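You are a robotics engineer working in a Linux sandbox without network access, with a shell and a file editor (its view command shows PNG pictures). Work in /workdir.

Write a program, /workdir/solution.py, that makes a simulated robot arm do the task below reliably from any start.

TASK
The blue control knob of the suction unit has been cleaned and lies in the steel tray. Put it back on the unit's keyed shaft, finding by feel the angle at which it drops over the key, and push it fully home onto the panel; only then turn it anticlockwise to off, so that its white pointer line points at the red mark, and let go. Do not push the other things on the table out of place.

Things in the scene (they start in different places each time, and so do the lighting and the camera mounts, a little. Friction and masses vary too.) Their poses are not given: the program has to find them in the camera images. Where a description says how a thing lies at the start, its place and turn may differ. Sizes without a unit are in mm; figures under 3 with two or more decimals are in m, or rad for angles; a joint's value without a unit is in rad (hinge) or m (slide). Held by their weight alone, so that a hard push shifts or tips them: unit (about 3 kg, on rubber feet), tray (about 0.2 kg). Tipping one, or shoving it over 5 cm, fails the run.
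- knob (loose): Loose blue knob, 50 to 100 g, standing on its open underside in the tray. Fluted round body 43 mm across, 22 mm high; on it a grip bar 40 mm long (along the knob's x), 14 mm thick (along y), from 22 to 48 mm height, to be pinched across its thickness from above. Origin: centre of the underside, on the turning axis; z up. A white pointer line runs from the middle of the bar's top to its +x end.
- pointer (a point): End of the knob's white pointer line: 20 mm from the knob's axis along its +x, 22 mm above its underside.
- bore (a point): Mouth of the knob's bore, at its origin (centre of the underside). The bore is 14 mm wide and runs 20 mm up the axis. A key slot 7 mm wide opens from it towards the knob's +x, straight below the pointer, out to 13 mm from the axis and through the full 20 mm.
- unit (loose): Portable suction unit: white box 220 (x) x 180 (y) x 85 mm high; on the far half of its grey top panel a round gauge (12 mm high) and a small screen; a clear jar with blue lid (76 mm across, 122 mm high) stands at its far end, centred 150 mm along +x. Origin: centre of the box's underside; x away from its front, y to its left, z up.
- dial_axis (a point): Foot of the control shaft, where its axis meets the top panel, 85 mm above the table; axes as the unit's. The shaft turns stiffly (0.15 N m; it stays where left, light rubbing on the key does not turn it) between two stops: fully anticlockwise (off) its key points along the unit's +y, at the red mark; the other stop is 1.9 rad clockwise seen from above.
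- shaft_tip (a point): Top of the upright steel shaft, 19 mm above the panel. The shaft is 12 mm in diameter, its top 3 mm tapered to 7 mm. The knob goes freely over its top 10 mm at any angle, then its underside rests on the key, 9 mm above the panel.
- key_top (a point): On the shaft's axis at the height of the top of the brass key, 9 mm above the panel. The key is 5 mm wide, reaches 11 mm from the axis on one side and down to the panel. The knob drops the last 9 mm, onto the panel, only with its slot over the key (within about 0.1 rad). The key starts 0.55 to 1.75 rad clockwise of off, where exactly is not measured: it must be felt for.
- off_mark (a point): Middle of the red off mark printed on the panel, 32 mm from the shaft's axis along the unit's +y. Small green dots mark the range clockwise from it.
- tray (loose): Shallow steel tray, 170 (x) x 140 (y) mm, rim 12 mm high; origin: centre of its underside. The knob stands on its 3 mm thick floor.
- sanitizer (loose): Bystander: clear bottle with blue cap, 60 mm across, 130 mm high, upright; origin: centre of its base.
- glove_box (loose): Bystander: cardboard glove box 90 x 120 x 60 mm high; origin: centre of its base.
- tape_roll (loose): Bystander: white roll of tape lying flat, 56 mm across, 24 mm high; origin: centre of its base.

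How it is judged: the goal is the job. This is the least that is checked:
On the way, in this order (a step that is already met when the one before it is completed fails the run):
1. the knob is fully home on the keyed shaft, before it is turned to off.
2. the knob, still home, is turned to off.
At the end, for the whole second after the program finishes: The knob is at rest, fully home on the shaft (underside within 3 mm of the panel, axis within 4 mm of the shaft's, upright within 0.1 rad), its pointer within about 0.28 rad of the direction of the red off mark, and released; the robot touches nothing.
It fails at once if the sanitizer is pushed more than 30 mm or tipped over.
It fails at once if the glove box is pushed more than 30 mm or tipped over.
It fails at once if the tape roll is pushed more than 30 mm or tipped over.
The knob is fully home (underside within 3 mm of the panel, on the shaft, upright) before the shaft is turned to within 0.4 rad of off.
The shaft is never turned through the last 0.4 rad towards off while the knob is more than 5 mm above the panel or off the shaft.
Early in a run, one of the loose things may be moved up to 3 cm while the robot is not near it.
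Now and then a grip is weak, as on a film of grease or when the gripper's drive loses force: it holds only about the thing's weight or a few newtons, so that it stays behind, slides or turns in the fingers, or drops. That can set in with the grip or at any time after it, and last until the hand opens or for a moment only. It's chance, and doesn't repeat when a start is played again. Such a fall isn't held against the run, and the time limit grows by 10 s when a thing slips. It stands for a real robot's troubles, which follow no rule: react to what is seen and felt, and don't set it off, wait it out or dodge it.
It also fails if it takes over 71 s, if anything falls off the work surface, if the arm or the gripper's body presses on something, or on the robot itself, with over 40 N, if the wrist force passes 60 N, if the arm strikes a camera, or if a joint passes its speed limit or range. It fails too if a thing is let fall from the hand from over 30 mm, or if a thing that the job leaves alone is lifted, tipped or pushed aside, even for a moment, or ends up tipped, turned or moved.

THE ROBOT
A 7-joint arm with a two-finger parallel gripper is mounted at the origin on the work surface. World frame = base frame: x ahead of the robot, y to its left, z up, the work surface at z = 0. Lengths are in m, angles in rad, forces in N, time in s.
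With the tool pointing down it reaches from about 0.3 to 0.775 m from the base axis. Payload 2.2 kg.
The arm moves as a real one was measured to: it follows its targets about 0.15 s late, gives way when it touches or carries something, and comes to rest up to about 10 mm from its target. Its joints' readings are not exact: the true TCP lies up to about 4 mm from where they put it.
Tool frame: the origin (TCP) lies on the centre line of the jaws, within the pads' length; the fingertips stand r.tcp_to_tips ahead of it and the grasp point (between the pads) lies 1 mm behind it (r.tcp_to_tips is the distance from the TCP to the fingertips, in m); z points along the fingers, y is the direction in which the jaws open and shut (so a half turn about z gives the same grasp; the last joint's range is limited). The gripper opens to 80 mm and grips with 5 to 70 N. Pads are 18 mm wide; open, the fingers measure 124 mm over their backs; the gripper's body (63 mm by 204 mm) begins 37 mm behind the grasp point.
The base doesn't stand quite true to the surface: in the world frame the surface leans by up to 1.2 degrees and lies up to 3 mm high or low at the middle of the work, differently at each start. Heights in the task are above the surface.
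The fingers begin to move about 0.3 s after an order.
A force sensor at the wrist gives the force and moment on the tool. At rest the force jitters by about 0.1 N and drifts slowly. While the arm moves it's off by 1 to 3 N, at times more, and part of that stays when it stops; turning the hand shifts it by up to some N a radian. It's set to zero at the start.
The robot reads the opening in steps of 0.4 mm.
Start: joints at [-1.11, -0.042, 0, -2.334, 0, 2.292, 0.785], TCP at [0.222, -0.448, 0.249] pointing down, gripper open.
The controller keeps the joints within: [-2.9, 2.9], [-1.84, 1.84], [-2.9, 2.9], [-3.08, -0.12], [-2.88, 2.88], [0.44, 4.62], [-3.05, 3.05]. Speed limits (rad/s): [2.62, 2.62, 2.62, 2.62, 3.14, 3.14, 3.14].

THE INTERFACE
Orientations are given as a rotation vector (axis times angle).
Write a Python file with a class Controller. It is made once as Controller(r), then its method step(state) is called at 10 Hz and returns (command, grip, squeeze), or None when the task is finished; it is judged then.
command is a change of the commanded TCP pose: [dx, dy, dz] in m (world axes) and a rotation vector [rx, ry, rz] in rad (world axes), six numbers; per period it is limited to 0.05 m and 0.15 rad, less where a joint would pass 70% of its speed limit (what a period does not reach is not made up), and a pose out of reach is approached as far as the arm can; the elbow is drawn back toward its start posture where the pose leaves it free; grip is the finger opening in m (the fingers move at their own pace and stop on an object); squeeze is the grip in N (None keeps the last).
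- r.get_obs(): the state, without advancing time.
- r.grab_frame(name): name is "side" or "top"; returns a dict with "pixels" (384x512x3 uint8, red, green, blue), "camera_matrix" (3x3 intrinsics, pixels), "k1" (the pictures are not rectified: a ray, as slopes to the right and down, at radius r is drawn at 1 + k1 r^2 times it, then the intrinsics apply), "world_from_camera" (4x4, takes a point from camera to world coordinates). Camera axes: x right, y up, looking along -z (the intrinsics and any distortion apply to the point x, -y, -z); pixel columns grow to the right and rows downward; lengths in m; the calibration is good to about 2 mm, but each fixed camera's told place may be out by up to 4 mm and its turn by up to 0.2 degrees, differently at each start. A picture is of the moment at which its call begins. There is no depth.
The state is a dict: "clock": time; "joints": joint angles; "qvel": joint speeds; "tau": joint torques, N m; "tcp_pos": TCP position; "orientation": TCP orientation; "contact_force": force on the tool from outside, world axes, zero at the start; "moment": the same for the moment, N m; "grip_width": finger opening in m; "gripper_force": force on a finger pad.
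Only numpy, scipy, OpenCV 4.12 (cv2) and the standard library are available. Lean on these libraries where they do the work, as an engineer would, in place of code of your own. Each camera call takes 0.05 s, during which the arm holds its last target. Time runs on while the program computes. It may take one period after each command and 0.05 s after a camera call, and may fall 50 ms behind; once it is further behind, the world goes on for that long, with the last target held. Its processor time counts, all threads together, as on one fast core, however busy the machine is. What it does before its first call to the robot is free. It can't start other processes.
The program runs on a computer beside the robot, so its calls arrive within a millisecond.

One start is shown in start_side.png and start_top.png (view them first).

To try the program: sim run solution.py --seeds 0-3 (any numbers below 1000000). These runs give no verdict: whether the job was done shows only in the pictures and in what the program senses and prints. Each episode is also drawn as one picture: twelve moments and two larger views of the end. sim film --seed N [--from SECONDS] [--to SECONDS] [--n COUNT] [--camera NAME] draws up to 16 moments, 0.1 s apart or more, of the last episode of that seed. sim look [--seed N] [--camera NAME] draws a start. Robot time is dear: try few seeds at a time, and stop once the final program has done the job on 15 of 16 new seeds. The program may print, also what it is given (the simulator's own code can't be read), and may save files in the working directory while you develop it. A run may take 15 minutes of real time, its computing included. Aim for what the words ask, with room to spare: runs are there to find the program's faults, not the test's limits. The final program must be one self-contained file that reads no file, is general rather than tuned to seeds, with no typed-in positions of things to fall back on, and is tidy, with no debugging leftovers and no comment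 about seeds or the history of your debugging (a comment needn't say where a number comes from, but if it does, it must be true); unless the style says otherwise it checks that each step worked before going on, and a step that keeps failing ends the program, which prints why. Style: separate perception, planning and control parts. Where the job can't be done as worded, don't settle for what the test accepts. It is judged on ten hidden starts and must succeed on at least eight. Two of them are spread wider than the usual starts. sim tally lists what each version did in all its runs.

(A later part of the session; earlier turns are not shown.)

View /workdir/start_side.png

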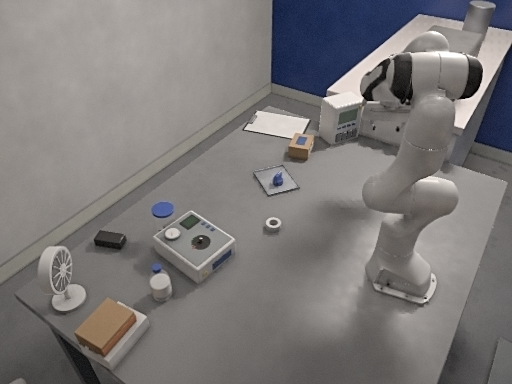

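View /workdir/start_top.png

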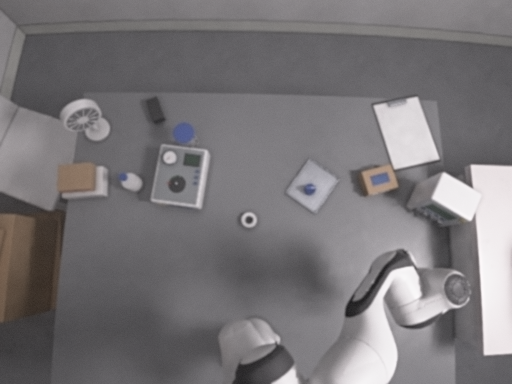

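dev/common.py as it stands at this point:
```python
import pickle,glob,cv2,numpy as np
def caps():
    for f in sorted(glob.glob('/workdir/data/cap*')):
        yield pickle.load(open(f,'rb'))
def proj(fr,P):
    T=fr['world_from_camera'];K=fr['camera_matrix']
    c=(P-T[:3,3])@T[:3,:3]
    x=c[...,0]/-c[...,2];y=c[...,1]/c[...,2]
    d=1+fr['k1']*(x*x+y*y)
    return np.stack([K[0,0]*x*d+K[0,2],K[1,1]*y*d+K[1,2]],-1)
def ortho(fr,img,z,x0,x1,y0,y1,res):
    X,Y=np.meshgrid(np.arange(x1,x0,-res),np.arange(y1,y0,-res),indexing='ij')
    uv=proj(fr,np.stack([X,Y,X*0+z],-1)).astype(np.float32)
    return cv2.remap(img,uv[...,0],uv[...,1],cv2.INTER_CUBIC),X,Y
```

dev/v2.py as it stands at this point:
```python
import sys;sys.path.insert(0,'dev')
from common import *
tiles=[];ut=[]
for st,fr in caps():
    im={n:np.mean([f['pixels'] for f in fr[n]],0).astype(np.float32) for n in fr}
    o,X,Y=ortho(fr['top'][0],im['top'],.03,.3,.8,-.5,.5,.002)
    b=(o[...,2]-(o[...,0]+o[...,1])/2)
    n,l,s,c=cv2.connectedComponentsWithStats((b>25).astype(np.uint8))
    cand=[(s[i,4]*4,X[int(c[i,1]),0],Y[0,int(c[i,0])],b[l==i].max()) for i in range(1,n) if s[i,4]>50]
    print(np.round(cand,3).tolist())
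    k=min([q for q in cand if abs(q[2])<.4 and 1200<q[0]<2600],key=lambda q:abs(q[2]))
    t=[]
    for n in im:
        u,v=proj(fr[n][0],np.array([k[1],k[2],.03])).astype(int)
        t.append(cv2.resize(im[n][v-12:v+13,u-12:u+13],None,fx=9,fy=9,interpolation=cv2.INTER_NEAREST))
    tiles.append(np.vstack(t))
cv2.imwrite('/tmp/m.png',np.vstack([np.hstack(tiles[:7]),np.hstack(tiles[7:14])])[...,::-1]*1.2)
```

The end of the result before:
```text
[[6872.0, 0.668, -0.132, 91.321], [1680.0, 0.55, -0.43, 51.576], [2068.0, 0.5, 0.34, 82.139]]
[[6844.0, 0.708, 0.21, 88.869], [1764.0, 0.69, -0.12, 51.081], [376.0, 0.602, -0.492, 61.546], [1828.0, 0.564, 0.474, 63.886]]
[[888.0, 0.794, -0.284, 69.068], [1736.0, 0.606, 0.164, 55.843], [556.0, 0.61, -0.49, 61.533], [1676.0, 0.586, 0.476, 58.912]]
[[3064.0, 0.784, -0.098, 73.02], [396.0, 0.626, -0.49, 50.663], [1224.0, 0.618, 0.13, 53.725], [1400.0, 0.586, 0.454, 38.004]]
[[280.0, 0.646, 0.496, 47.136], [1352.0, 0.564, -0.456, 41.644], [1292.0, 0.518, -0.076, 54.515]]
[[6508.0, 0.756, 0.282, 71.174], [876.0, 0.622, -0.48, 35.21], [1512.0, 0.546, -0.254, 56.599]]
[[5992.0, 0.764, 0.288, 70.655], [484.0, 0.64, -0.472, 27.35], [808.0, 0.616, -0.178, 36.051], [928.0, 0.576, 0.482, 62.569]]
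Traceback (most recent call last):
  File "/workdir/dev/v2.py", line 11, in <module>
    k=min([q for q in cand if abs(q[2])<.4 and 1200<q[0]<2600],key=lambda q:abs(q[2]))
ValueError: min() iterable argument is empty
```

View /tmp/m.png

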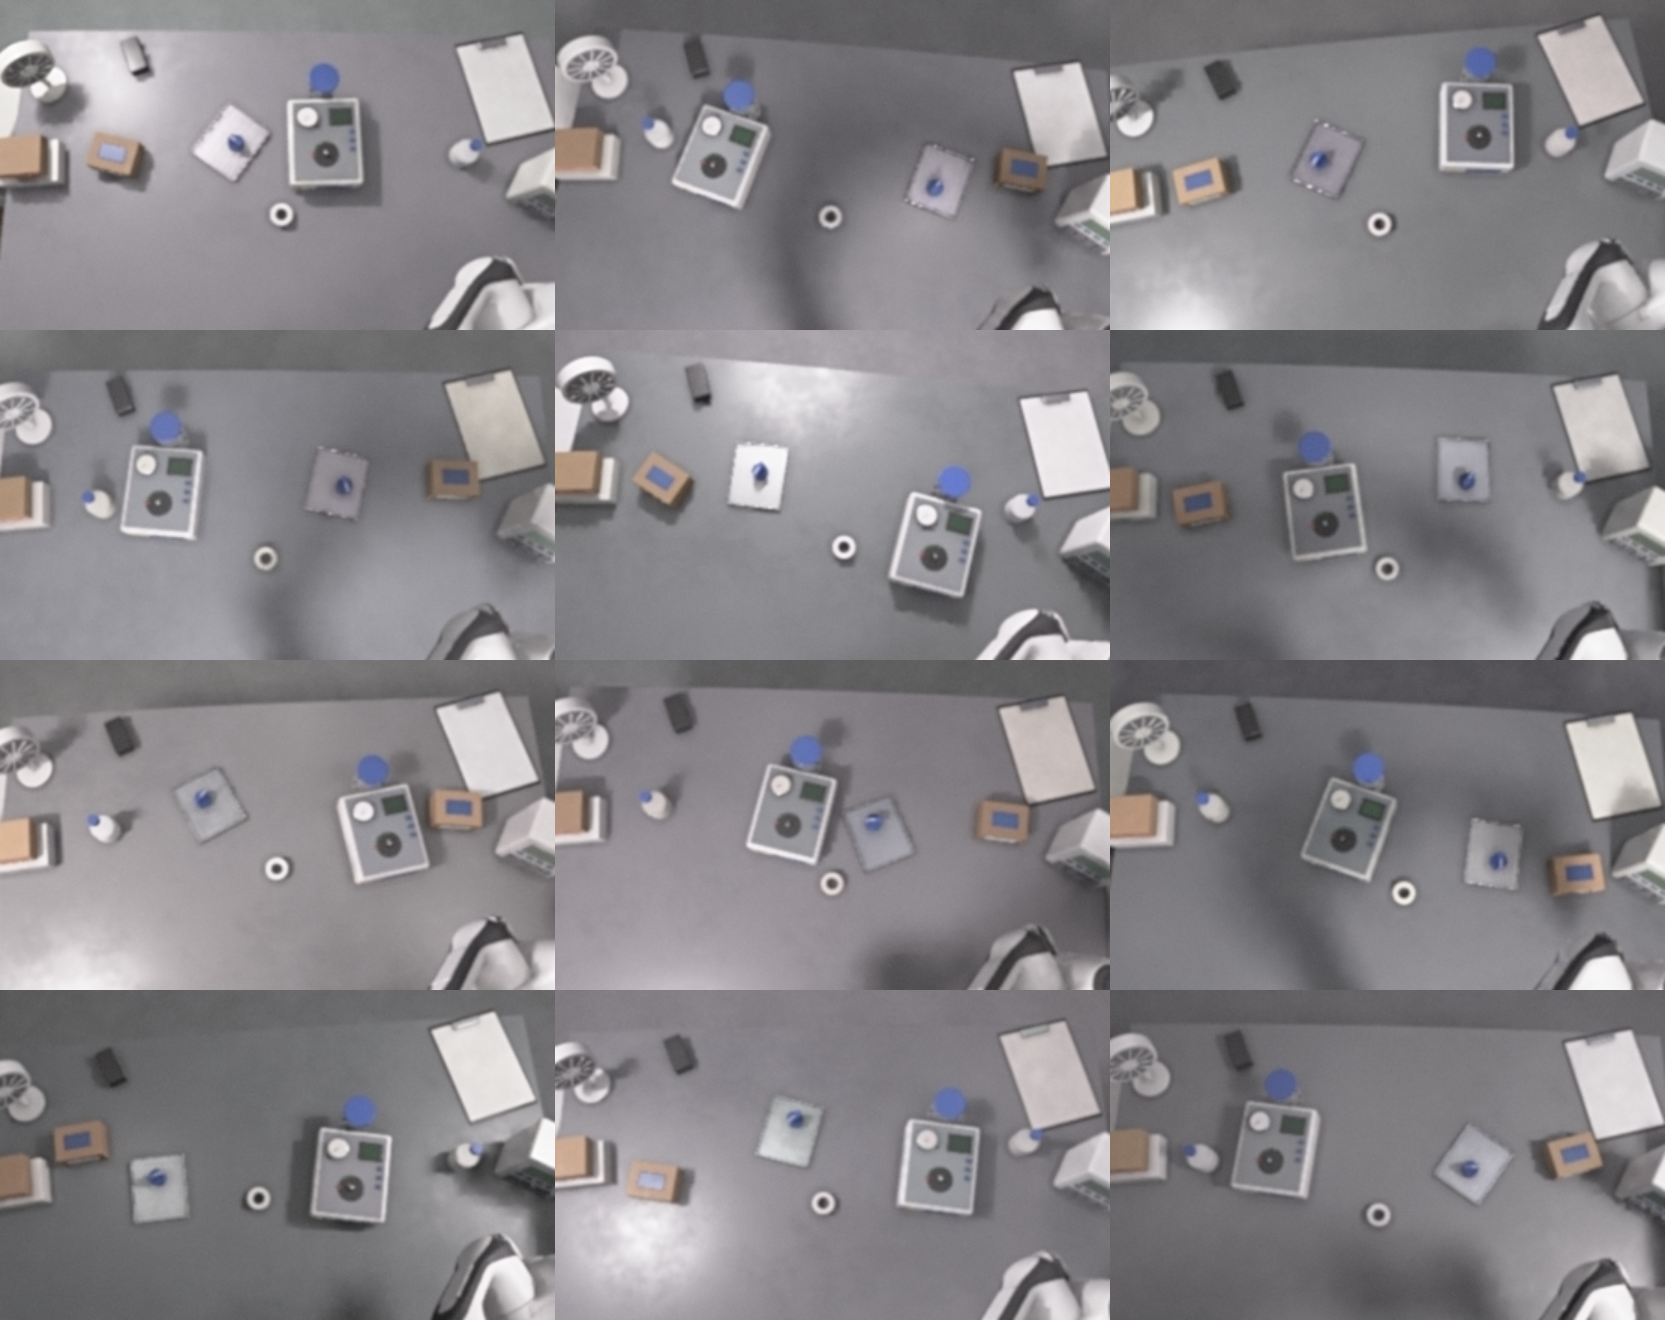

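```bash
cd /workdir; rm /tmp/m.png; sed -i 's/1200<q\[0\]<2600/500<q[0]<2600 and q[1]<.72/' dev/v2.py; python3 dev/v2.py | tail -7
```

View /tmp/m.png

```text
[[5964.0, 0.704, 0.178, 61.764], [1124.0, 0.624, -0.222, 48.01], [1076.0, 0.548, 0.468, 33.641]]
[[6036.0, 0.73, -0.262, 69.759], [1500.0, 0.668, 0.19, 54.36], [816.0, 0.626, 0.478, 59.739], [1200.0, 0.618, -0.478, 47.413]]
[[6860.0, 0.648, -0.288, 93.246], [1276.0, 0.624, 0.214, 52.992], [668.0, 0.618, -0.488, 70.808], [1984.0, 0.58, 0.472, 57.003]]
[[6396.0, 0.684, -0.234, 74.205], [376.0, 0.66, 0.492, 32.905], [1200.0, 0.544, 0.3, 45.02]]
[[6592.0, 0.734, 0.076, 77.092], [248.0, 0.622, 0.498, 57.775], [1364.0, 0.502, -0.27, 52.06], [1172.0, 0.48, -0.478, 47.549]]
[[6336.0, 0.758, 0.064, 74.082], [900.0, 0.626, 0.484, 62.508], [1804.0, 0.586, -0.462, 50.795], [1620.0, 0.568, -0.118, 56.367]]
[[6396.0, 0.712, -0.306, 70.393], [1384.0, 0.674, 0.1, 51.497], [780.0, 0.514, 0.47, 29.915]]
[ WARN:0@0.447] global loadsave.cpp:1063 imwrite_ Unsupported depth image for selected encoder is fallbacked to CV_8U.
```

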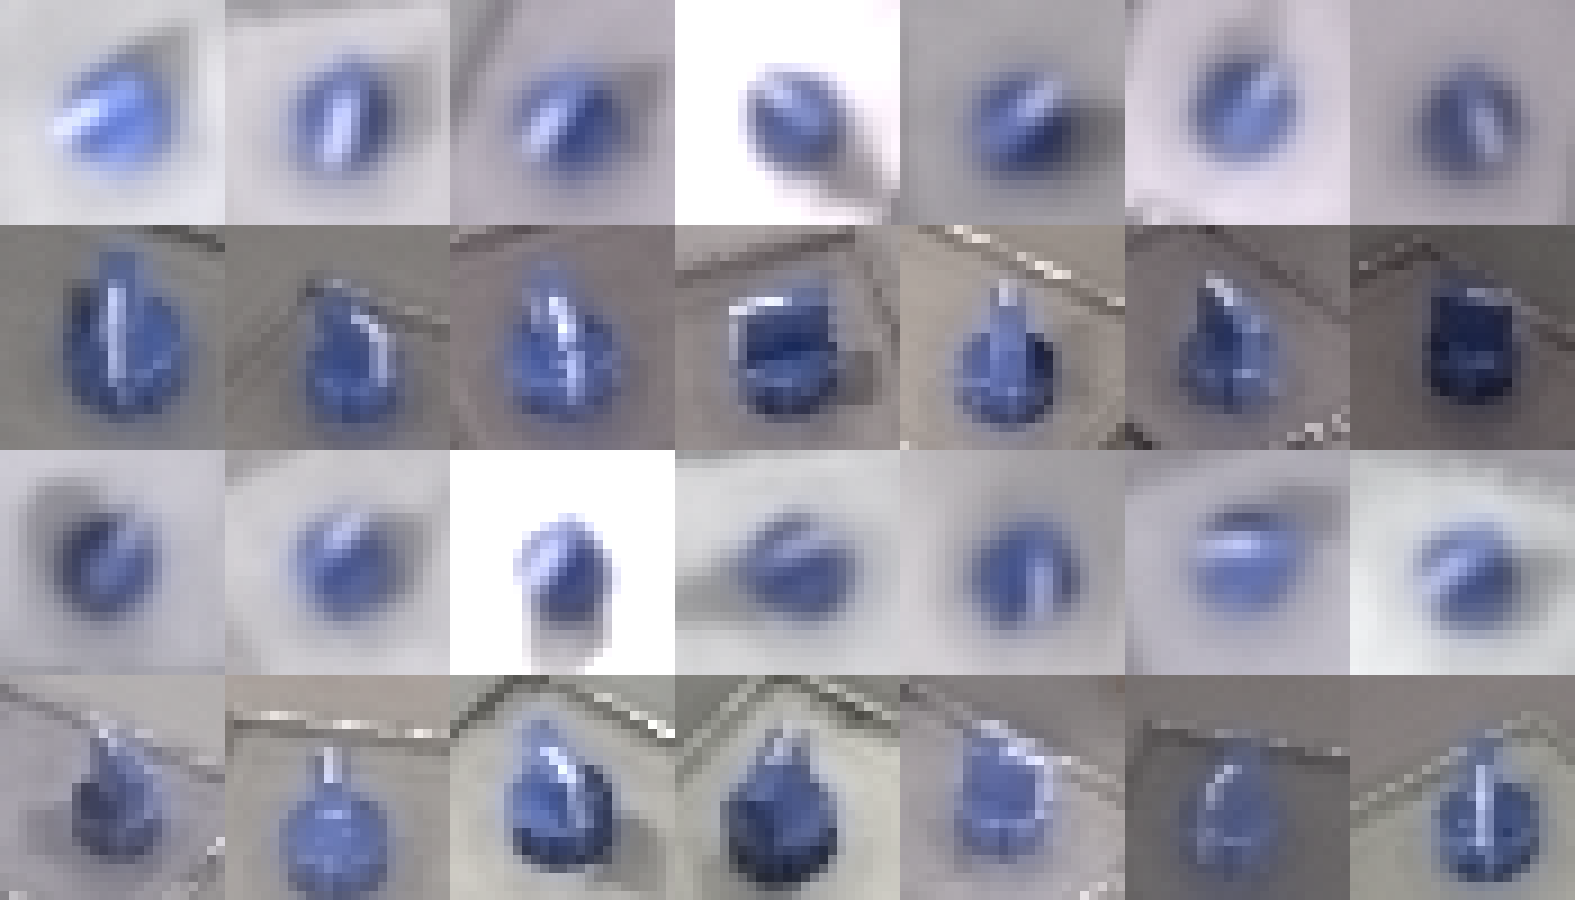

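```bash
cd /workdir; cat > dev/v3.py <<'E'
import sys;sys.path.insert(0,'dev')
from common import *
tiles=[];acc={'top':[], 'side':[]};ref=None
def sample(fr,img,x,y,a,z,res=.001,h=130):
    u,v=np.meshgrid(np.arange(h,-h-1,-1)*res,np.arange(h,-h-1,-1)*res,indexing='ij')
    P=np.stack([x+u*np.cos(a)-v*np.sin(a),y+u*np.sin(a)+v*np.cos(a),u*0+z],-1)
    uv=proj(fr,P).astype(np.float32)
    return cv2.remap(img,uv[...,0],uv[...,1],cv2.INTER_CUBIC)
out=[]
for st,fr in caps():
    im={n:np.mean([f['pixels'] for f in fr[n]],0).astype(np.float32) for n in fr}
    o,X,Y=ortho(fr['top'][0],im['top'],.122,.3,.9,-.5,.5,.002)
    b=(o[...,2]-(o[...,0]+o[...,1])/2)
    n,l,s,c=cv2.connectedComponentsWithStats((b>35).astype(np.uint8))
    i=1+np.argmax(s[1:,4]);lid=np.array([X[l==i].mean(),Y[l==i].mean()])
    o,X,Y=ortho(fr['top'][0],im['top'],.085,.3,.9,-.5,.5,.002)
    g=o.mean(-1);R=np.hypot(*np.mgrid[-25:26,-25:26])
    k=(R<15)/(R<15).sum()-((R>19)&(R<24))/((R>19)&(R<24)).sum()
    r=cv2.filter2D(g,-1,k);d=np.hypot(X-lid[0],Y-lid[1]);r[(d>.21)|(d<.15)|(X>lid[0]-.13)]=99
    j=np.unravel_index(r.argmin(),r.shape);dial=np.array([X[j],Y[j]])
    a=np.arctan2(*(lid-dial)[::-1]);print(dial.round(3),np.linalg.norm(lid-dial).round(4),a.round(3))
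    c=lid-.15*np.array([np.cos(a),np.sin(a)])
    t=[sample(fr[n][0],im[n],*c,a,.085) for n in im];tiles.append(np.vstack(t))
    out.append((c,a))
pickle.dump(out,open('/tmp/u0.pkl','wb'))
cv2.imwrite('/tmp/m.png',np.vstack([np.hstack(tiles[:7]),np.hstack(tiles[7:14])])[...,::-1].clip(0,255).astype(np.uint8))
E
python3 dev/v3.py
```

View /tmp/m.png

```text
[ 0.462 -0.174] 0.1837 0.276
[0.496 0.244] 0.1854 -0.293
[ 0.606 -0.242] 0.183 -0.134
[ 0.576 -0.102] 0.1861 0.055
[0.642 0.224] 0.185 -0.24
[0.542 0.306] 0.1845 -0.254
[0.55  0.278] 0.1838 -0.071
[0.49  0.132] 0.1852 0.176
[ 0.516 -0.276] 0.1837 0.176
[ 0.434 -0.238] 0.1849 -0.169
[ 0.468 -0.18 ] 0.1866 -0.195
[0.52 0.12] 0.1841 -0.274
[0.546 0.096] 0.183 -0.216
[ 0.498 -0.26 ] 0.1847 -0.139
```

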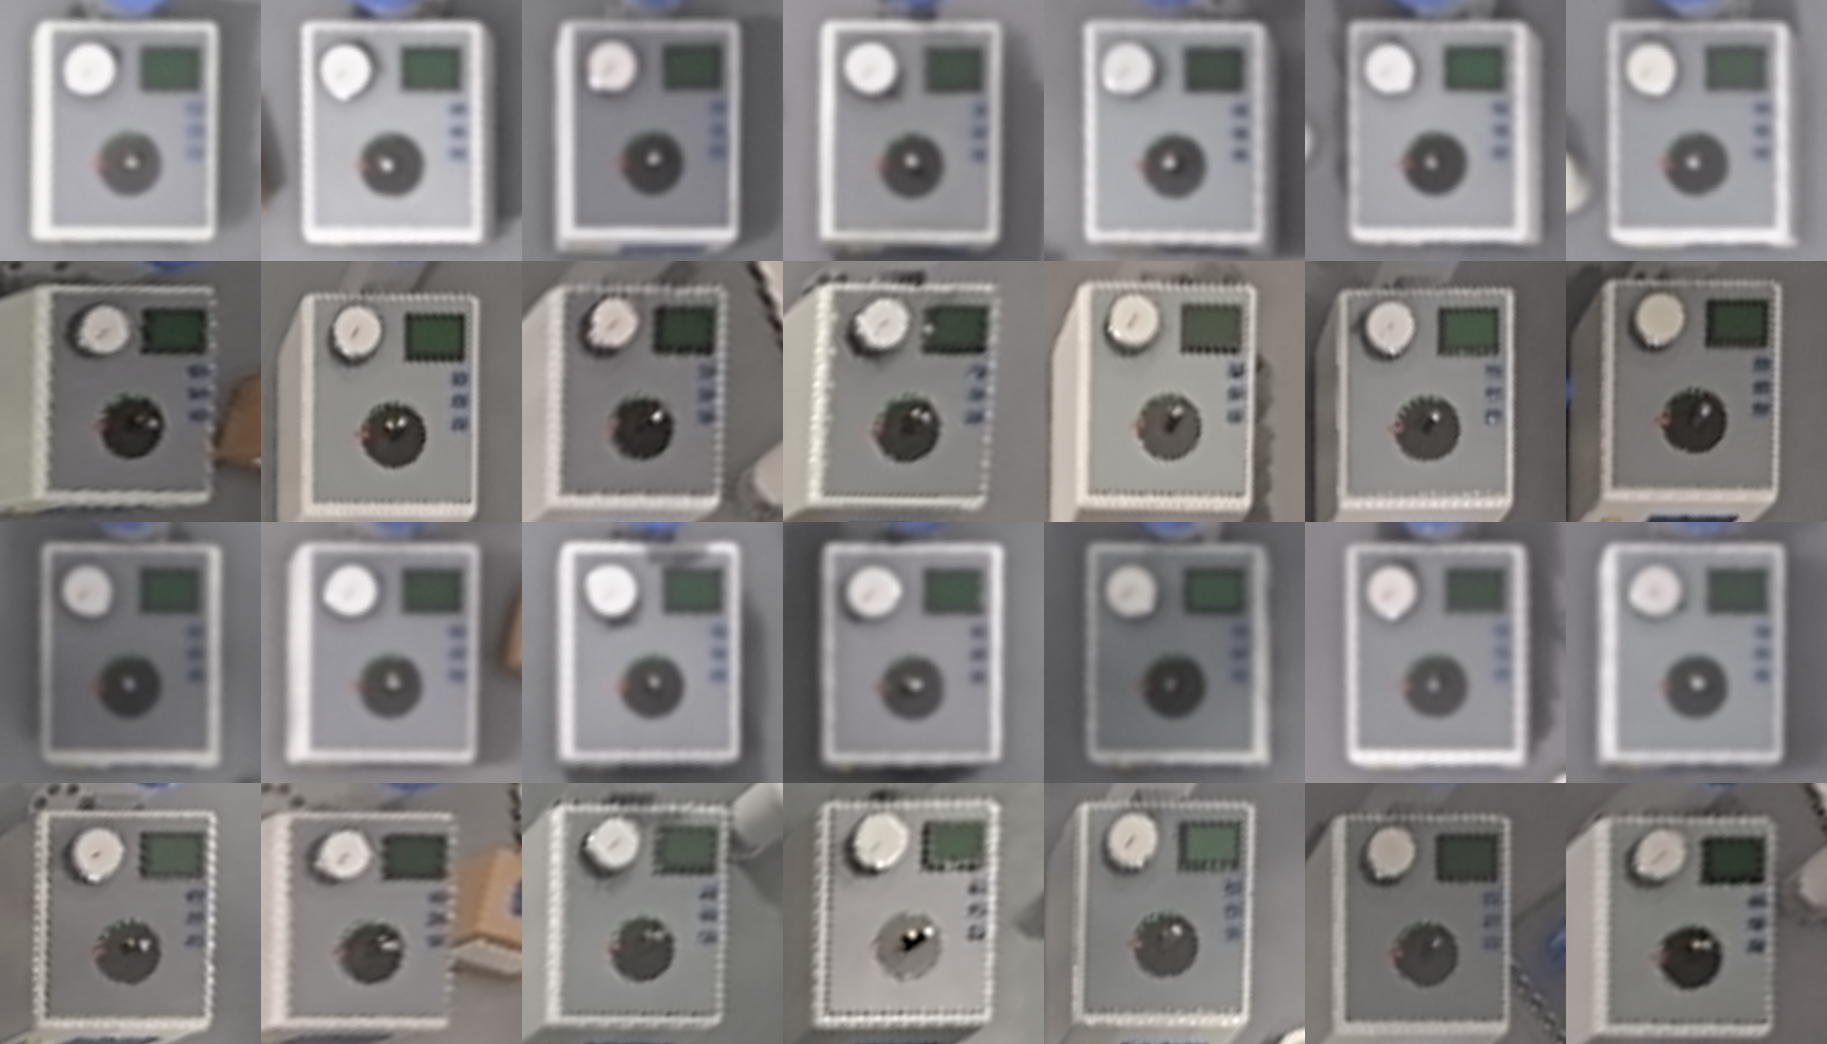

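```bash
cd /workdir; cat > dev/v4.py <<'E'
# refine the panel layout by fitting it to the top views
import sys;sys.path.insert(0,'dev')
from common import *
from scipy.optimize import least_squares
from scipy.special import erf
U=pickle.load(open('/tmp/u0.pkl','rb'))
def box(x,y,cx,cy,hx,hy,s): 
    f=lambda t,h:(erf((h-t)/s)+erf((h+t)/s))/2
    return f(x-cx,hx)*f(y-cy,hy)
res=[];avg=[]
for (st,fr),(c,a) in zip(caps(),U):
    im=np.mean([f['pixels'] for f in fr['top']],0).astype(np.float32)
    u,v=np.meshgrid(np.arange(-106,107,2.),np.arange(-86,87,2.),indexing='ij')
    P=np.stack([c[0]+(u*np.cos(a)-v*np.sin(a))/1e3,c[1]+(u*np.sin(a)+v*np.cos(a))/1e3,u*0+.085],-1)
    uv=proj(fr['top'][0],P).astype(np.float32);I=cv2.remap(im,uv[...,0],uv[...,1],cv2.INTER_CUBIC)
    m=(np.hypot(u-60,v-44)>36)&(np.hypot(u+35,v)>18)
    u,v,I=u[m],v[m],I[m]
    def r(p):
        x=(u-p[0])+p[2]*(v-p[1]);y=(v-p[1])-p[2]*(u-p[0]);s=p[3]
        B=np.stack([x*0+1,x/100,y/100,box(x,y,0,0,p[4],p[5],s),(1+erf((p[8]-np.hypot(x-p[6],y-p[7]))/s))/2,box(x,y,*p[9:13],s),
          sum(box(x,y,p[13]+k*p[14],p[15],5,7,s) for k in(-1,0,1)),box(x,y,p[6],32,3,6,s)],1)
        return (B@np.linalg.lstsq(B,I,rcond=None)[0]-I).ravel()
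    o=least_squares(r,[0,0,0,4,102,82,-35,0,32,62,-40,22,30,0,22,-66])
    res.append(o.x);print(o.x.round(1),np.sqrt(np.mean(o.fun**2)).round(1))
print(np.mean(res,0).round(2));print(np.std(res,0).round(2))
E
python3 dev/v4.py
```

```text
[  1.4   1.1  -0.    3.5  97.8  77.3 -35.4  -0.4  31.4  60.4 -40.3  22.8
  30.5  -1.2  22.  -67.6] 9.1
[  1.5  -1.5  -0.    4.6  99.4  79.3 -36.4   0.8  31.7  60.2 -38.7  23.
  31.2  -2.7  22.2 -65.6] 5.2
[  2.2   0.6  -0.    3.9  99.   77.6 -35.5  -0.7  30.9  60.8 -40.1  22.8
  29.6  -1.5  21.8 -67.1] 9.2
[ -1.1   1.3  -0.    3.9 100.   77.  -35.1  -0.2  31.4  61.8 -40.8  23.2
  29.5  -0.4  22.2 -68.9] 9.0
[ -1.   -1.4  -0.    4.6 100.2  79.4 -34.8   1.3  31.4  61.6 -38.3  23.
  30.4  -1.6  22.2 -64.9] 5.3
[  5.9   8.3  -0.    5.1 104.   89.1 -39.6  -8.4  31.1  56.2 -47.7  23.7
  31.5  -5.7  22.1 -74. ] 6.3
[  4.3  -0.    0.    5.3 101.8  79.9 -38.3  -0.3  31.1  58.2 -40.   23.7
  31.5  -4.6  22.3 -66.3] 6.4
[  2.9   2.    0.    6.4 101.1  80.7 -37.1  -1.7  30.8  59.  -42.5  24.
  31.2  -4.3  21.6 -68.2] 5.2
[  1.6 -11.   -0.    5.9 102.7  90.5 -36.   10.9  31.   60.3 -29.1  23.8
  31.2  -1.9  21.9 -54.7] 7.6
[  1.1   0.8   0.    4.4 100.8  76.9 -36.1  -0.5  30.9  61.5 -41.5  25.
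  30.5  -2.9  21.8 -68.6] 11.8
[ -0.9   2.9   0.    5.6 101.6  79.5 -35.1  -2.3  31.1  61.6 -42.9  23.9
  30.6  -1.4  22.5 -68.5] 6.3
[  0.1  -0.8  -0.    5.1  98.2  78.3 -34.7   0.1  31.3  60.5 -39.7  24.8
  32.   -0.4  21.9 -65.2] 6.7
[ 3.400e+00 -7.000e-01 -0.000e+00  5.300e+00  1.004e+02  7.940e+01
 -3.760e+01 -1.000e-01  3.110e+01  5.880e+01 -3.940e+01  2.280e+01
  3.050e+01 -3.400e+00  2.160e+01 -6.640e+01] 6.4
[  2.1  -9.6  -0.    6.1 104.4  89.1 -36.6   9.4  31.   59.2 -31.   24.
  31.4  -3.2  21.9 -56.2] 6.8
[  1.68  -0.57  -0.     4.96 100.82  81.   -36.31   0.57  31.15  60.01
 -39.42  23.61  30.84  -2.52  22.   -65.87]
[1.97 4.61 0.01 0.84 1.91 4.63 1.37 4.51 0.24 1.52 4.44 0.7  0.7  1.54
 0.25 4.77]
```

```bash
cd /workdir; cat > dev/perc.py <<'E'
import cv2
import numpy as np
from scipy.optimize import least_squares
from scipy.spatial.transform import Rotation
from scipy.special import erf

cv2.setNumThreads(1)

# Sizes, in m.
BODY_RADIUS, BODY_HEIGHT = 0.0210, 0.022
BAR_HALF_LENGTH, BAR_HALF_THICKNESS, KNOB_HEIGHT = 0.020, 0.007, 0.048
TRAY_FLOOR = 0.003
PANEL_HEIGHT = 0.085
SHAFT_HEIGHT, KEY_HEIGHT = 0.019, 0.009


def wrap(angle):
    return (angle + np.pi) % (2 * np.pi) - np.pi


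def turn(yaw):
    """Matrix of a turn about the vertical."""
    c, s = np.cos(yaw), np.sin(yaw)
    return np.array([[c, -s, 0.0], [s, c, 0.0], [0.0, 0.0, 1.0]])


class View:
    """The mean of some frames of one camera, with its geometry."""

    def __init__(self, name, frames):
        self.name = name
        self.image = np.mean([f["pixels"] for f in frames], axis=0, dtype=np.float32)
        self.matrix = np.asarray(frames[0]["camera_matrix"], float)
        self.k1 = float(frames[0]["k1"])
        pose = np.asarray(frames[0]["world_from_camera"], float)
        self.axes = pose[:3, :3] * [1, -1, -1]
        self.origin = pose[:3, 3]
        self.hidden = np.zeros(self.image.shape[:2], np.uint8)

    def project(self, points):
        local = (points - self.origin) @ self.axes
        slope = local[..., :2] / local[..., 2:]
        slope = slope * (1 + self.k1 * (slope ** 2).sum(-1, keepdims=True))
        return slope * np.diag(self.matrix)[:2] + self.matrix[:2, 2]

    def rays(self, pixels):
        drawn = (pixels - self.matrix[:2, 2]) / np.diag(self.matrix)[:2]
        slope = drawn
        for _ in range(5):
            slope = drawn / (1 + self.k1 * (slope ** 2).sum(-1, keepdims=True))
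        rays = slope @ self.axes[:, :2].T + self.axes[:, 2]
        return rays / np.linalg.norm(rays, axis=-1, keepdims=True)

    def on_plane(self, pixels, height):
        rays = self.rays(pixels)
        return self.origin + rays * (height - self.origin[2]) / rays[..., 2:]

    def slide_to(self, point, height):
        """The point at this height that is drawn at the same pixel."""
        ray = point - self.origin
        return self.origin + ray * (height - self.origin[2]) / ray[2]

    def pixel_size(self, point):
        return np.linalg.norm(point - self.origin) / self.matrix[0, 0]

    def window(self, point, radius):
        """Slices of the picture that hold a ball around a point."""
        half = int(np.ceil(radius / self.pixel_size(point) * 1.1))
        u, v = np.round(self.project(point)).astype(int)
        rows, columns = self.hidden.shape
        return (slice(max(v - half, 0), min(v + half + 1, rows)),
                slice(max(u - half, 0), min(u + half + 1, columns)))


def triangulate(views, points, height=None, weight=0.5):
    """Point nearest to the cameras' rays through the points, drawn to an expected height."""
    rows, values = [], []
    for view, point in zip(views, points):
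        ray = (point - view.origin) / np.linalg.norm(point - view.origin)
        across = np.eye(3) - np.outer(ray, ray)
        rows.append(across)
        values.append(across @ point)
    if height is not None:
        rows.append([[0, 0, weight]])
        values.append([weight * height])
    rows, values = np.vstack(rows), np.concatenate(values)
    point = np.linalg.lstsq(rows, values, rcond=None)[0]
    return point, np.linalg.norm(rows @ point - values)


def fit_colours(shares, colours, weights):
    """Residual left when each region of a model is given its best colour."""
    weighted = shares * weights[:, None]
    normal = weighted.T @ weighted + 1e-3 * np.eye(shares.shape[1])
    best = np.linalg.solve(normal, weighted.T @ (colours * weights[:, None]))
    return (shares @ best - colours) * weights[:, None], best


# ---- the unit

def panel_regions(x, y, blur):
    """Shares of the panel's printed parts at points given from the shaft's axis, in mm."""
    def band(t, half):
        return (erf((half - t) / blur) + erf((half + t) / blur)) / 2
    radius = np.hypot(x, y)
    disc = (1 + erf((31.1 - radius) / blur)) / 2
    screen = band(x - 96, 23.5) * band(y + 40, 30.5)
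    glass = band(x - 96, 20.0) * band(y + 40, 27.0)
    buttons = band(y + 66.5, 7) * (band(x - 12, 5) + band(x - 34, 5) + band(x - 56, 5))
    mark = band(x, 3) * band(y - 32, 6)
    dots = band(radius - 31, 2.5) * band((np.arctan2(y, x) - 0.5) * 31, 26)
    return np.stack([disc, screen, glass, buttons, mark, dots], -1)


def search_unit(view):
    """Rough place of the shaft and turn of the unit, by matching the panel everywhere."""
    step = 0.005
    xs, ys = np.arange(0.15, 0.95, step), np.arange(-0.65, 0.65, step)
    grid = np.stack([*np.meshgrid(xs, ys, indexing="ij"), np.full((len(xs), len(ys)), PANEL_HEIGHT)], -1)
    pixels = view.project(grid).astype(np.float32)
    plan = cv2.remap(view.image[..., 0], pixels[..., 0], pixels[..., 1], cv2.INTER_LINEAR)
    plan = np.log(plan + 20)
    plan -= cv2.GaussianBlur(plan, (0, 0), 6)
    half = 29
    x, y = np.mgrid[-half:half + 1, -half:half + 1] * step * 1000
    regions = panel_regions(x + 35, y, 5.0)
    inside = (abs(x) < 112) & (abs(y) < 92)
    rim = inside & ((abs(x) > 101) | (abs(y) > 81))
    gauge = np.hypot(x - 60, y - 44) < 24
    pattern = (0.6 * rim + 0.7 * gauge - regions[..., 0] - regions[..., 1]).astype(np.float32)
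    pattern -= cv2.GaussianBlur(pattern, (0, 0), 6)
    best = (-1.0, None, None)
    for yaw in np.arange(-np.pi, np.pi, 0.12):
        warp = cv2.getRotationMatrix2D((half, half), np.degrees(yaw), 1.0)
        scores = cv2.matchTemplate(plan, cv2.warpAffine(pattern, warp, pattern.shape), cv2.TM_CCOEFF_NORMED)
        _, score, _, (column, row) = cv2.minMaxLoc(scores)
        if score > best[0]:
            best = (score, grid[row + half, column + half] + turn(yaw) @ [-0.035, 0, 0], yaw)
    return best


def fit_panel(view, shaft, yaw):
    """Fit the panel in one view. Returns the shaft's foot (at the given height), the turn and the share explained."""
    window = view.window(shaft + turn(yaw) @ [0.035, 0, 0], 0.13)
    pixels = np.stack(np.mgrid[window][::-1], -1).reshape(-1, 2)
    ground = view.on_plane(pixels, shaft[2])
    colours = view.image[window].reshape(-1, 3)
    free = view.hidden[window].ravel() == 0
    blur = 1000 * view.pixel_size(shaft) * (1.3 if view.name == "top" else 0.8)
    for _ in range(2):
        x, y, _ = 1000 * ((ground - shaft) @ turn(yaw)).T
        use = free & (abs(x - 35) < 94) & (abs(y) < 75)
        for centre, radius, height in (((0, 0, 0), 0.011, SHAFT_HEIGHT), ((0.095, 0.044, 0), 0.033, 0.012)):
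            foot = shaft + turn(yaw) @ centre
            for level in (0, height / 2, height):
                use &= np.linalg.norm(ground - view.slide_to(foot + [0, 0, level], shaft[2]), axis=1) > radius
        if use.sum() < 200:
            return shaft, yaw, 0.0
        x, y, seen = x[use], y[use], colours[use]
        shading = np.stack([np.ones_like(x), x / 100, y / 100, x * x / 1e4, x * y / 1e4, y * y / 1e4], -1)
        weights = np.ones_like(x)

        def residual(p):
            c, s = np.cos(p[2] / 100), np.sin(p[2] / 100)
            regions = panel_regions(c * (x - p[0]) + s * (y - p[1]), c * (y - p[1]) - s * (x - p[0]), blur)
            return fit_colours(np.hstack([shading, regions]), seen, weights)[0].ravel()

        fit = least_squares(residual, np.zeros(3), loss="soft_l1", f_scale=6.0, xtol=1e-2, ftol=1e-3, max_nfev=12, x_scale=3.0)
        shaft = shaft + turn(yaw) @ [fit.x[0] / 1000, fit.x[1] / 1000, 0]
        yaw = yaw + fit.x[2] / 100
    plain = fit_colours(shading, seen, weights)[0]
    return shaft, yaw, 1 - (fit.fun ** 2).sum() / (plain ** 2).sum()


# ---- the knob

def blue_spots(view):
    """Centres (pixels) and areas of the picture's blue patches."""
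    red, green, blue = cv2.split(cv2.GaussianBlur(view.image, (0, 0), 0.7))
    blueness = (blue - (red + green) / 2) / (blue + 25)
    mask = ((blueness > 0.16) & (view.hidden == 0)).astype(np.uint8)
    mask = cv2.morphologyEx(mask, cv2.MORPH_CLOSE, np.ones((3, 3), np.uint8))
    _, _, stats, centres = cv2.connectedComponentsWithStats(mask)
    return [(c, s[cv2.CC_STAT_AREA]) for c, s in zip(centres[1:], stats[1:]) if s[cv2.CC_STAT_AREA] >= 15]


def hit_box(origin, rays, low, high):
    """Distance along each ray to a box (inf for a miss), and the axis of the face that is hit."""
    a = (np.float32(low) - origin)[:, None] / rays
    b = (np.float32(high) - origin)[:, None] / rays
    near = np.minimum(a, b)
    distance = near.max(0)
    return np.where(distance < np.maximum(a, b).min(0), distance, np.inf), near == distance


class KnobPatch:
    """The pixels around the knob in one view, to be compared with a drawing of it."""
    FINE = 3
    TO_CHANNELS = np.array([[0.12, 0.24, 0.04], [-0.5, -0.5, 1.0]], np.float32).T

    def __init__(self, view, position):
        self.view = view
        window = view.window(position + [0, 0, KNOB_HEIGHT / 2], 0.042)
        self.shape = view.hidden[window].shape
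        rows, columns = (np.arange(s.start * self.FINE, s.stop * self.FINE) for s in window)
        pixels = (np.stack(np.meshgrid(columns, rows), -1).reshape(-1, 2) + 0.5) / self.FINE - 0.5
        self.rays = np.ascontiguousarray(view.rays(pixels).T, np.float32)
        self.colours = view.image[window].reshape(-1, 3) @ self.TO_CHANNELS
        self.weights = (view.hidden[window].ravel() == 0).astype(np.float32)
        v, u = np.mgrid[-1:1:self.shape[0] * 1j, -1:1:self.shape[1] * 1j].reshape(2, -1)
        self.slopes = np.stack([u, v], -1)
        self.blurs = (0.9, 1.2) if view.name == "top" else (0.3, 0.9)

    def draw(self, position, axes):
        origin = np.float32((self.view.origin - position) @ axes)
        rays = np.float32(axes.T) @ self.rays
        a = rays[0] ** 2 + rays[1] ** 2 + 1e-9
        closest = -(origin[0] * rays[0] + origin[1] * rays[1]) / a
        miss = (origin[0] + closest * rays[0]) ** 2 + (origin[1] + closest * rays[1]) ** 2
        chord = np.sqrt(np.maximum(BODY_RADIUS ** 2 - miss, 0) / a)
        low, high = -origin[2] / rays[2], (BODY_HEIGHT - origin[2]) / rays[2]
        cap = np.minimum(low, high)
        body = np.maximum(closest - chord, cap)
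        body[(body >= np.minimum(closest + chord, np.maximum(low, high)))] = np.inf
        bar, face = hit_box(origin, rays, (-BAR_HALF_LENGTH, -BAR_HALF_THICKNESS, BODY_HEIGHT),
                            (BAR_HALF_LENGTH, BAR_HALF_THICKNESS, KNOB_HEIGHT))
        on_bar, on_body = bar < body, body < bar
        x, y, _ = origin[:, None] + rays * np.where(on_bar, bar, np.where(on_body, body, 0))
        line = on_bar & (abs(y) < 0.0016) & (x > 0)
        wall = on_body & (body > cap)
        lid = on_body & ~wall
        layers = [on_bar | on_body, line, wall, wall * x / BODY_RADIUS, wall * y / BODY_RADIUS,
                  lid & (y > 0), lid & (y <= 0), on_bar & face[0], on_bar & face[1]]
        fine = np.stack(layers, -1, dtype=np.float32).reshape(self.shape[0] * self.FINE, self.shape[1] * self.FINE, -1)
        return cv2.resize(fine, self.shape[::-1], interpolation=cv2.INTER_AREA)

    def compare(self, position, axes):
        drawing = self.draw(position, axes)
        residuals, models = [], []
        for channel, blur in enumerate(self.blurs):
            shares = cv2.GaussianBlur(drawing, (0, 0), blur).reshape(len(self.weights), -1)
            ground = 1 - shares[:, :1]
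            shares = np.hstack([shares, ground, ground * self.slopes]) * self.weights[:, None]
            prior = np.diag([0, 0.3] + [0.5] * (drawing.shape[2] - 2) + [0, 0, 0]) + 1e-4 * np.eye(shares.shape[1])
            seen = self.colours[:, channel] * self.weights
            expected = np.zeros(shares.shape[1]); expected[1] = (50, -30)[channel]
            best = np.linalg.solve(shares.T @ shares + prior, shares.T @ seen + prior @ expected)
            residuals += [shares @ best - seen, np.sqrt(np.diag(prior)) * (best - expected)]
            models.append(shares @ best)
        self.models, self.best = models, best
        return np.concatenate(residuals)


def descend(residual, start, steps, rounds):
    """Gauss-Newton with difference steps wide enough for a drawn model."""
    p, steps = np.array(start, float), np.asarray(steps, float)
    r = residual(p)
    for _ in range(rounds):
        slopes = np.stack([(residual(p + d) - residual(p - d)) / 2 for d in np.diag(steps)], -1)
        move = np.clip(-np.linalg.lstsq(slopes, r, rcond=None)[0], -4, 4)
        trial = residual(p + move * steps)
        if trial @ trial < r @ r:
            p, r = p + move * steps, trial
        else:
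            break
        if abs(move).max() < 0.15:
            break
    return p, r @ r


def fit_knob(views, guesses):
    """Fit an upright knob. Returns its place in each view, its turn and how much worse the reverse fits."""
    patches = [KnobPatch(v, g) for v, g in zip(views, guesses)]

    def place(patch, guess, yaw, rounds):
        xy, cost = descend(lambda p: patch.compare(np.append(p, guess[2]), turn(yaw)), guess[:2], [0.001, 0.001], rounds)
        return np.append(xy, guess[2]), cost

    def scan(places, yaws):
        return np.array([sum(np.log(np.sum(patch.compare(p, turn(yaw)) ** 2)) for patch, p in zip(patches, places)) for yaw in yaws])

    places = [place(patch, g, 0.0, 2)[0] for patch, g in zip(patches, guesses)]
    yaws = np.arange(0, 2 * np.pi, np.pi / 8)
    yaw = yaws[scan(places, yaws).argmin()]
    results = []
    for yaw in (yaw, yaw + np.pi):
        for spread in (0.3, 0.15):
            places = [place(patch, p, yaw, 2)[0] for patch, p in zip(patches, places)]
            offsets = np.linspace(-spread, spread, 5)
            costs = scan(places, yaw + offsets)
            a, b, _ = np.polyfit(offsets, costs, 2)
            yaw += np.clip(-b / (2 * a), -spread, spread) if a > 0 else offsets[costs.argmin()]
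        results.append((costs.min(), wrap(yaw), places))
    results.sort(key=lambda r: r[0])
    cost, yaw, places = results[0]
    return places, yaw, results[1][0] - cost, patches
E
cat > dev/t1.py <<'E'
import sys,time;sys.path.insert(0,'dev')
from common import caps
from perc import *
tiles=[]
for st,fr in caps():
    V=[View(n,fr[n][:3]) for n in ('top','side')]
    t=time.time();sc,sh,yaw=search_unit(V[0]);t1=time.time()
    f=[fit_panel(v,sh,yaw) for v in V];t2=time.time()
    P,miss=triangulate(V,[q[0] for q in f])
    print('U',round(sc,2),np.round(P,4),round(miss*1e3,1),[(round(q[1],3),round(q[2],2)) for q in f],round(t1-t,2),round(t2-t1,2))
    c=[]
    for a,aa in blue_spots(V[0]):
        for b,bb in blue_spots(V[1]):
            p,m=triangulate(V,[V[0].on_plane(a,0),V[1].on_plane(b,0)])
            if m<.015 and -.02<p[2]<.2: c.append((p,m,aa*V[0].pixel_size(p)**2*1e6,bb*V[1].pixel_size(p)**2*1e6))
    print('  ',[np.round([*(q[0]*1e3),q[1]*1e3,q[2],q[3]]).astype(int).tolist() for q in c])
    k=min(c,key=lambda q:abs(q[0][2]-.02))[0]
    t=time.time();pl,yaw,mar,pat=fit_knob(V,[v.slide_to(k,.023)-[0,0,.02] for v in V]);t=time.time()-t
    p,m=triangulate(V,pl)
    ys=[fit_knob([v],[q])[1:3] for v,q in zip(V,pl)]
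    print('   K',p.round(4),round(m*1e3,1),round(yaw,2),round(mar,2),np.round(ys,2).tolist(),round(t,2))
    col=[]
    for q,pp in zip(pat,pl):
        q.compare(pp,turn(yaw))
        for ch in(0,1):
            g=lambda a:cv2.resize((a.reshape(q.shape)*(2.5,3)[ch]+(0,40)[ch]).clip(0,255).astype(np.uint8),(130,130),interpolation=cv2.INTER_NEAREST)
            col+= [g(q.colours[:,ch]),g(q.models[ch])]
    tiles.append(np.vstack(col))
cv2.imwrite('/tmp/m.png',np.hstack(tiles))
E
OMP_NUM_THREADS=1 python3 dev/t1.py | sed 's/np.float64//g'
```

View /tmp/m.png

```text
U 0.7 [ 0.4602 -0.1736  0.0868] 1.1 [((0.267), (0.97)), ((0.26), (0.95))] 0.07 0.13
   [[638, -126, 120, 2, 5492, 3734], [557, 489, 130, 3, 784, 871], [541, -419, 66, 2, 1473, 670], [501, 338, 24, 1, 1775, 2157]]
   K [0.501  0.3388 0.0077] 1.6 2.15 0.52 [[2.15, 0.24], [2.11, 0.29]] 0.14
U 0.7 [0.4934 0.2421 0.082 ] 4.8 [((-0.285), (0.98)), ((-0.293), (0.94))] 0.07 0.11
   [[671, 189, 117, 5, 5544, 3871], [694, -125, 9, 6, 1555, 2053], [577, -475, 107, 6, 772, 580], [552, 459, 62, 6, 1755, 1330]]
   K [ 0.6921 -0.1256 -0.0072] 5.7 2.9 0.41 [[2.85, 0.19], [2.87, 0.24]] 0.14
U 0.77 [ 0.6103 -0.2434  0.0751] 2.6 [((-0.133), (0.97)), ((-0.147), (0.94))] 0.07 0.09
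   [[793, -269, 111, 3, 5580, 3644], [588, -467, 107, 0, 866, 551], [609, 163, 17, 1, 1648, 2250], [576, 465, 66, 0, 1702, 1516]]
   K [6.083e-01 1.633e-01 6.000e-04] 0.6 2.49 0.48 [[2.49, 0.22], [2.49, 0.25]] 0.08
U 0.68 [ 0.5775 -0.1008  0.0833] 1.1 [((0.04), (0.95)), ((0.014), (0.82))] 0.06 0.07
   [[761, -92, 122, 1, 4973, 3359], [619, 128, 21, 1, 1053, 1757], [599, -463, 120, 1, 597, 408]]
   K [0.6186 0.128  0.0026] 1.4 0.87 0.29 [[0.97, 0.1], [0.86, 0.2]] 0.11
U 0.75 [0.6439 0.2256 0.0817] 2.7 [((-0.239), (0.98)), ((-0.251), (0.91))] 0.07 0.11
   [[825, 181, 118, 2, 5373, 3699], [561, -448, 49, 3, 1573, 582], [617, 464, 127, 1, 361, 653], [520, -77, 13, 3, 1446, 1625]]
   K [ 0.5206 -0.0793 -0.0055] 3.2 -0.88 0.36 [[-0.86, 0.25], [-0.89, 0.14]] 0.14
U 0.73 [0.5448 0.3085 0.0782] 1.2 [((-0.25), (0.98)), ((-0.245), (0.93))] 0.06 0.11
   [[725, 263, 112, 1, 5679, 4132], [629, 478, 119, 1, 779, 772], [616, -479, 55, 5, 1573, 400], [552, -257, 15, 4, 1440, 1756]]
   K [ 0.5527 -0.2575 -0.0042] 2.3 -0.53 0.42 [[-0.66, 0.27], [-0.52, 0.16]] 0.11
U 0.73 [0.5516 0.2789 0.0866] 3.4 [((-0.068), (0.98)), ((-0.081), (0.94))] 0.04 0.07
   [[735, 266, 122, 3, 5350, 3991], [632, -460, 61, 1, 1019, 376], [616, -180, 24, 1, 1045, 1732], [556, 440, 131, 2, 711, 820]]
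   K [ 0.6149 -0.1811  0.0044] 1.0 -2.84 0.48 [[-2.86, 0.39], [-2.8, 0.12]] 0.07
U 0.76 [0.4892 0.1322 0.0844] 2.6 [((0.174), (0.98)), ((0.162), (0.91))] 0.04 0.07
   [[671, 165, 120, 3, 5138, 3522], [622, -222, 23, 3, 1285, 1458], [538, 454, 61, 3, 1458, 769]]
   K [ 0.6232 -0.2214  0.0029] 4.0 -0.58 0.31 [[-0.67, 0.2], [-0.52, 0.11]] 0.07
U 0.7 [ 0.5188 -0.2798  0.0664] 0.1 [((0.159), (0.98)), ((0.156), (0.95))] 0.04 0.06
   [[704, -249, 99, 1, 5196, 3117], [675, 191, -2, 2, 1375, 1626], [614, -479, 42, 1, 1530, 410], [601, 446, 107, 5, 589, 587]]
   K [ 0.6756  0.1905 -0.018 ] 2.1 -0.76 0.43 [[-0.72, 0.2], [-0.76, 0.21]] 0.08
U 0.67 [ 0.4378 -0.2384  0.0775] 3.8 [((-0.173), (0.93)), ((-0.187), (0.89))] 0.05 0.08
   [[627, 215, 21, 5, 1019, 1675], [620, -270, 114, 4, 5681, 3360], [571, 458, 68, 3, 1748, 1068]]
   K [0.623  0.2164 0.0068] 5.2 2.7 0.2 [[2.68, 0.09], [2.71, 0.09]] 0.09
U 0.63 [ 0.4723 -0.1773  0.0862] 5.6 [((-0.196), (0.97)), ((-0.228), (0.82))] 0.04 0.07
   [[654, -215, 120, 4, 5413, 3036], [651, 497, 54, 1, 1239, 1227], [546, 304, 17, 2, 1214, 1423]]
   K [ 0.5474  0.3041 -0.0023] 2.1 -1.21 0.23 [[-1.22, 0.12], [-1.21, 0.09]] 0.09
U 0.77 [0.5237 0.1226 0.0821] 5.7 [((-0.278), (0.96)), ((-0.291), (0.87))] 0.04 0.06
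   [[701, 72, 120, 4, 5663, 3806], [598, 473, 123, 3, 957, 808], [506, -272, 22, 5, 1444, 1817], [478, -469, 63, 5, 1661, 643]]
   K [ 0.505  -0.274   0.0029] 4.6 -3.13 0.51 [[3.13, 0.36], [-3.09, 0.15]] 0.07
U 0.72 [0.5473 0.0968 0.0735] 0.4 [((-0.211), (0.98)), ((-0.215), (0.95))] 0.06 0.12
   [[730, 58, 107, 0, 5433, 3524], [601, 446, 120, 3, 693, 716], [573, -122, 7, 0, 1587, 1534], [583, -458, 45, 2, 1854, 505]]
   K [ 0.5752 -0.1213 -0.0113] 1.4 1.63 0.44 [[1.64, 0.31], [1.59, 0.13]] 0.1
U 0.73 [ 0.4975 -0.2624  0.0765] 2.9 [((-0.149), (0.98)), ((-0.158), (0.96))] 0.07 0.13
   [[682, -290, 109, 4, 5532, 3538], [673, 97, 11, 5, 1194, 1707], [601, -502, 109, 4, 647, 486]]
   K [ 0.6725  0.0976 -0.0038] 4.0 2.27 0.45 [[2.31, 0.13], [2.26, 0.29]] 0.13
```

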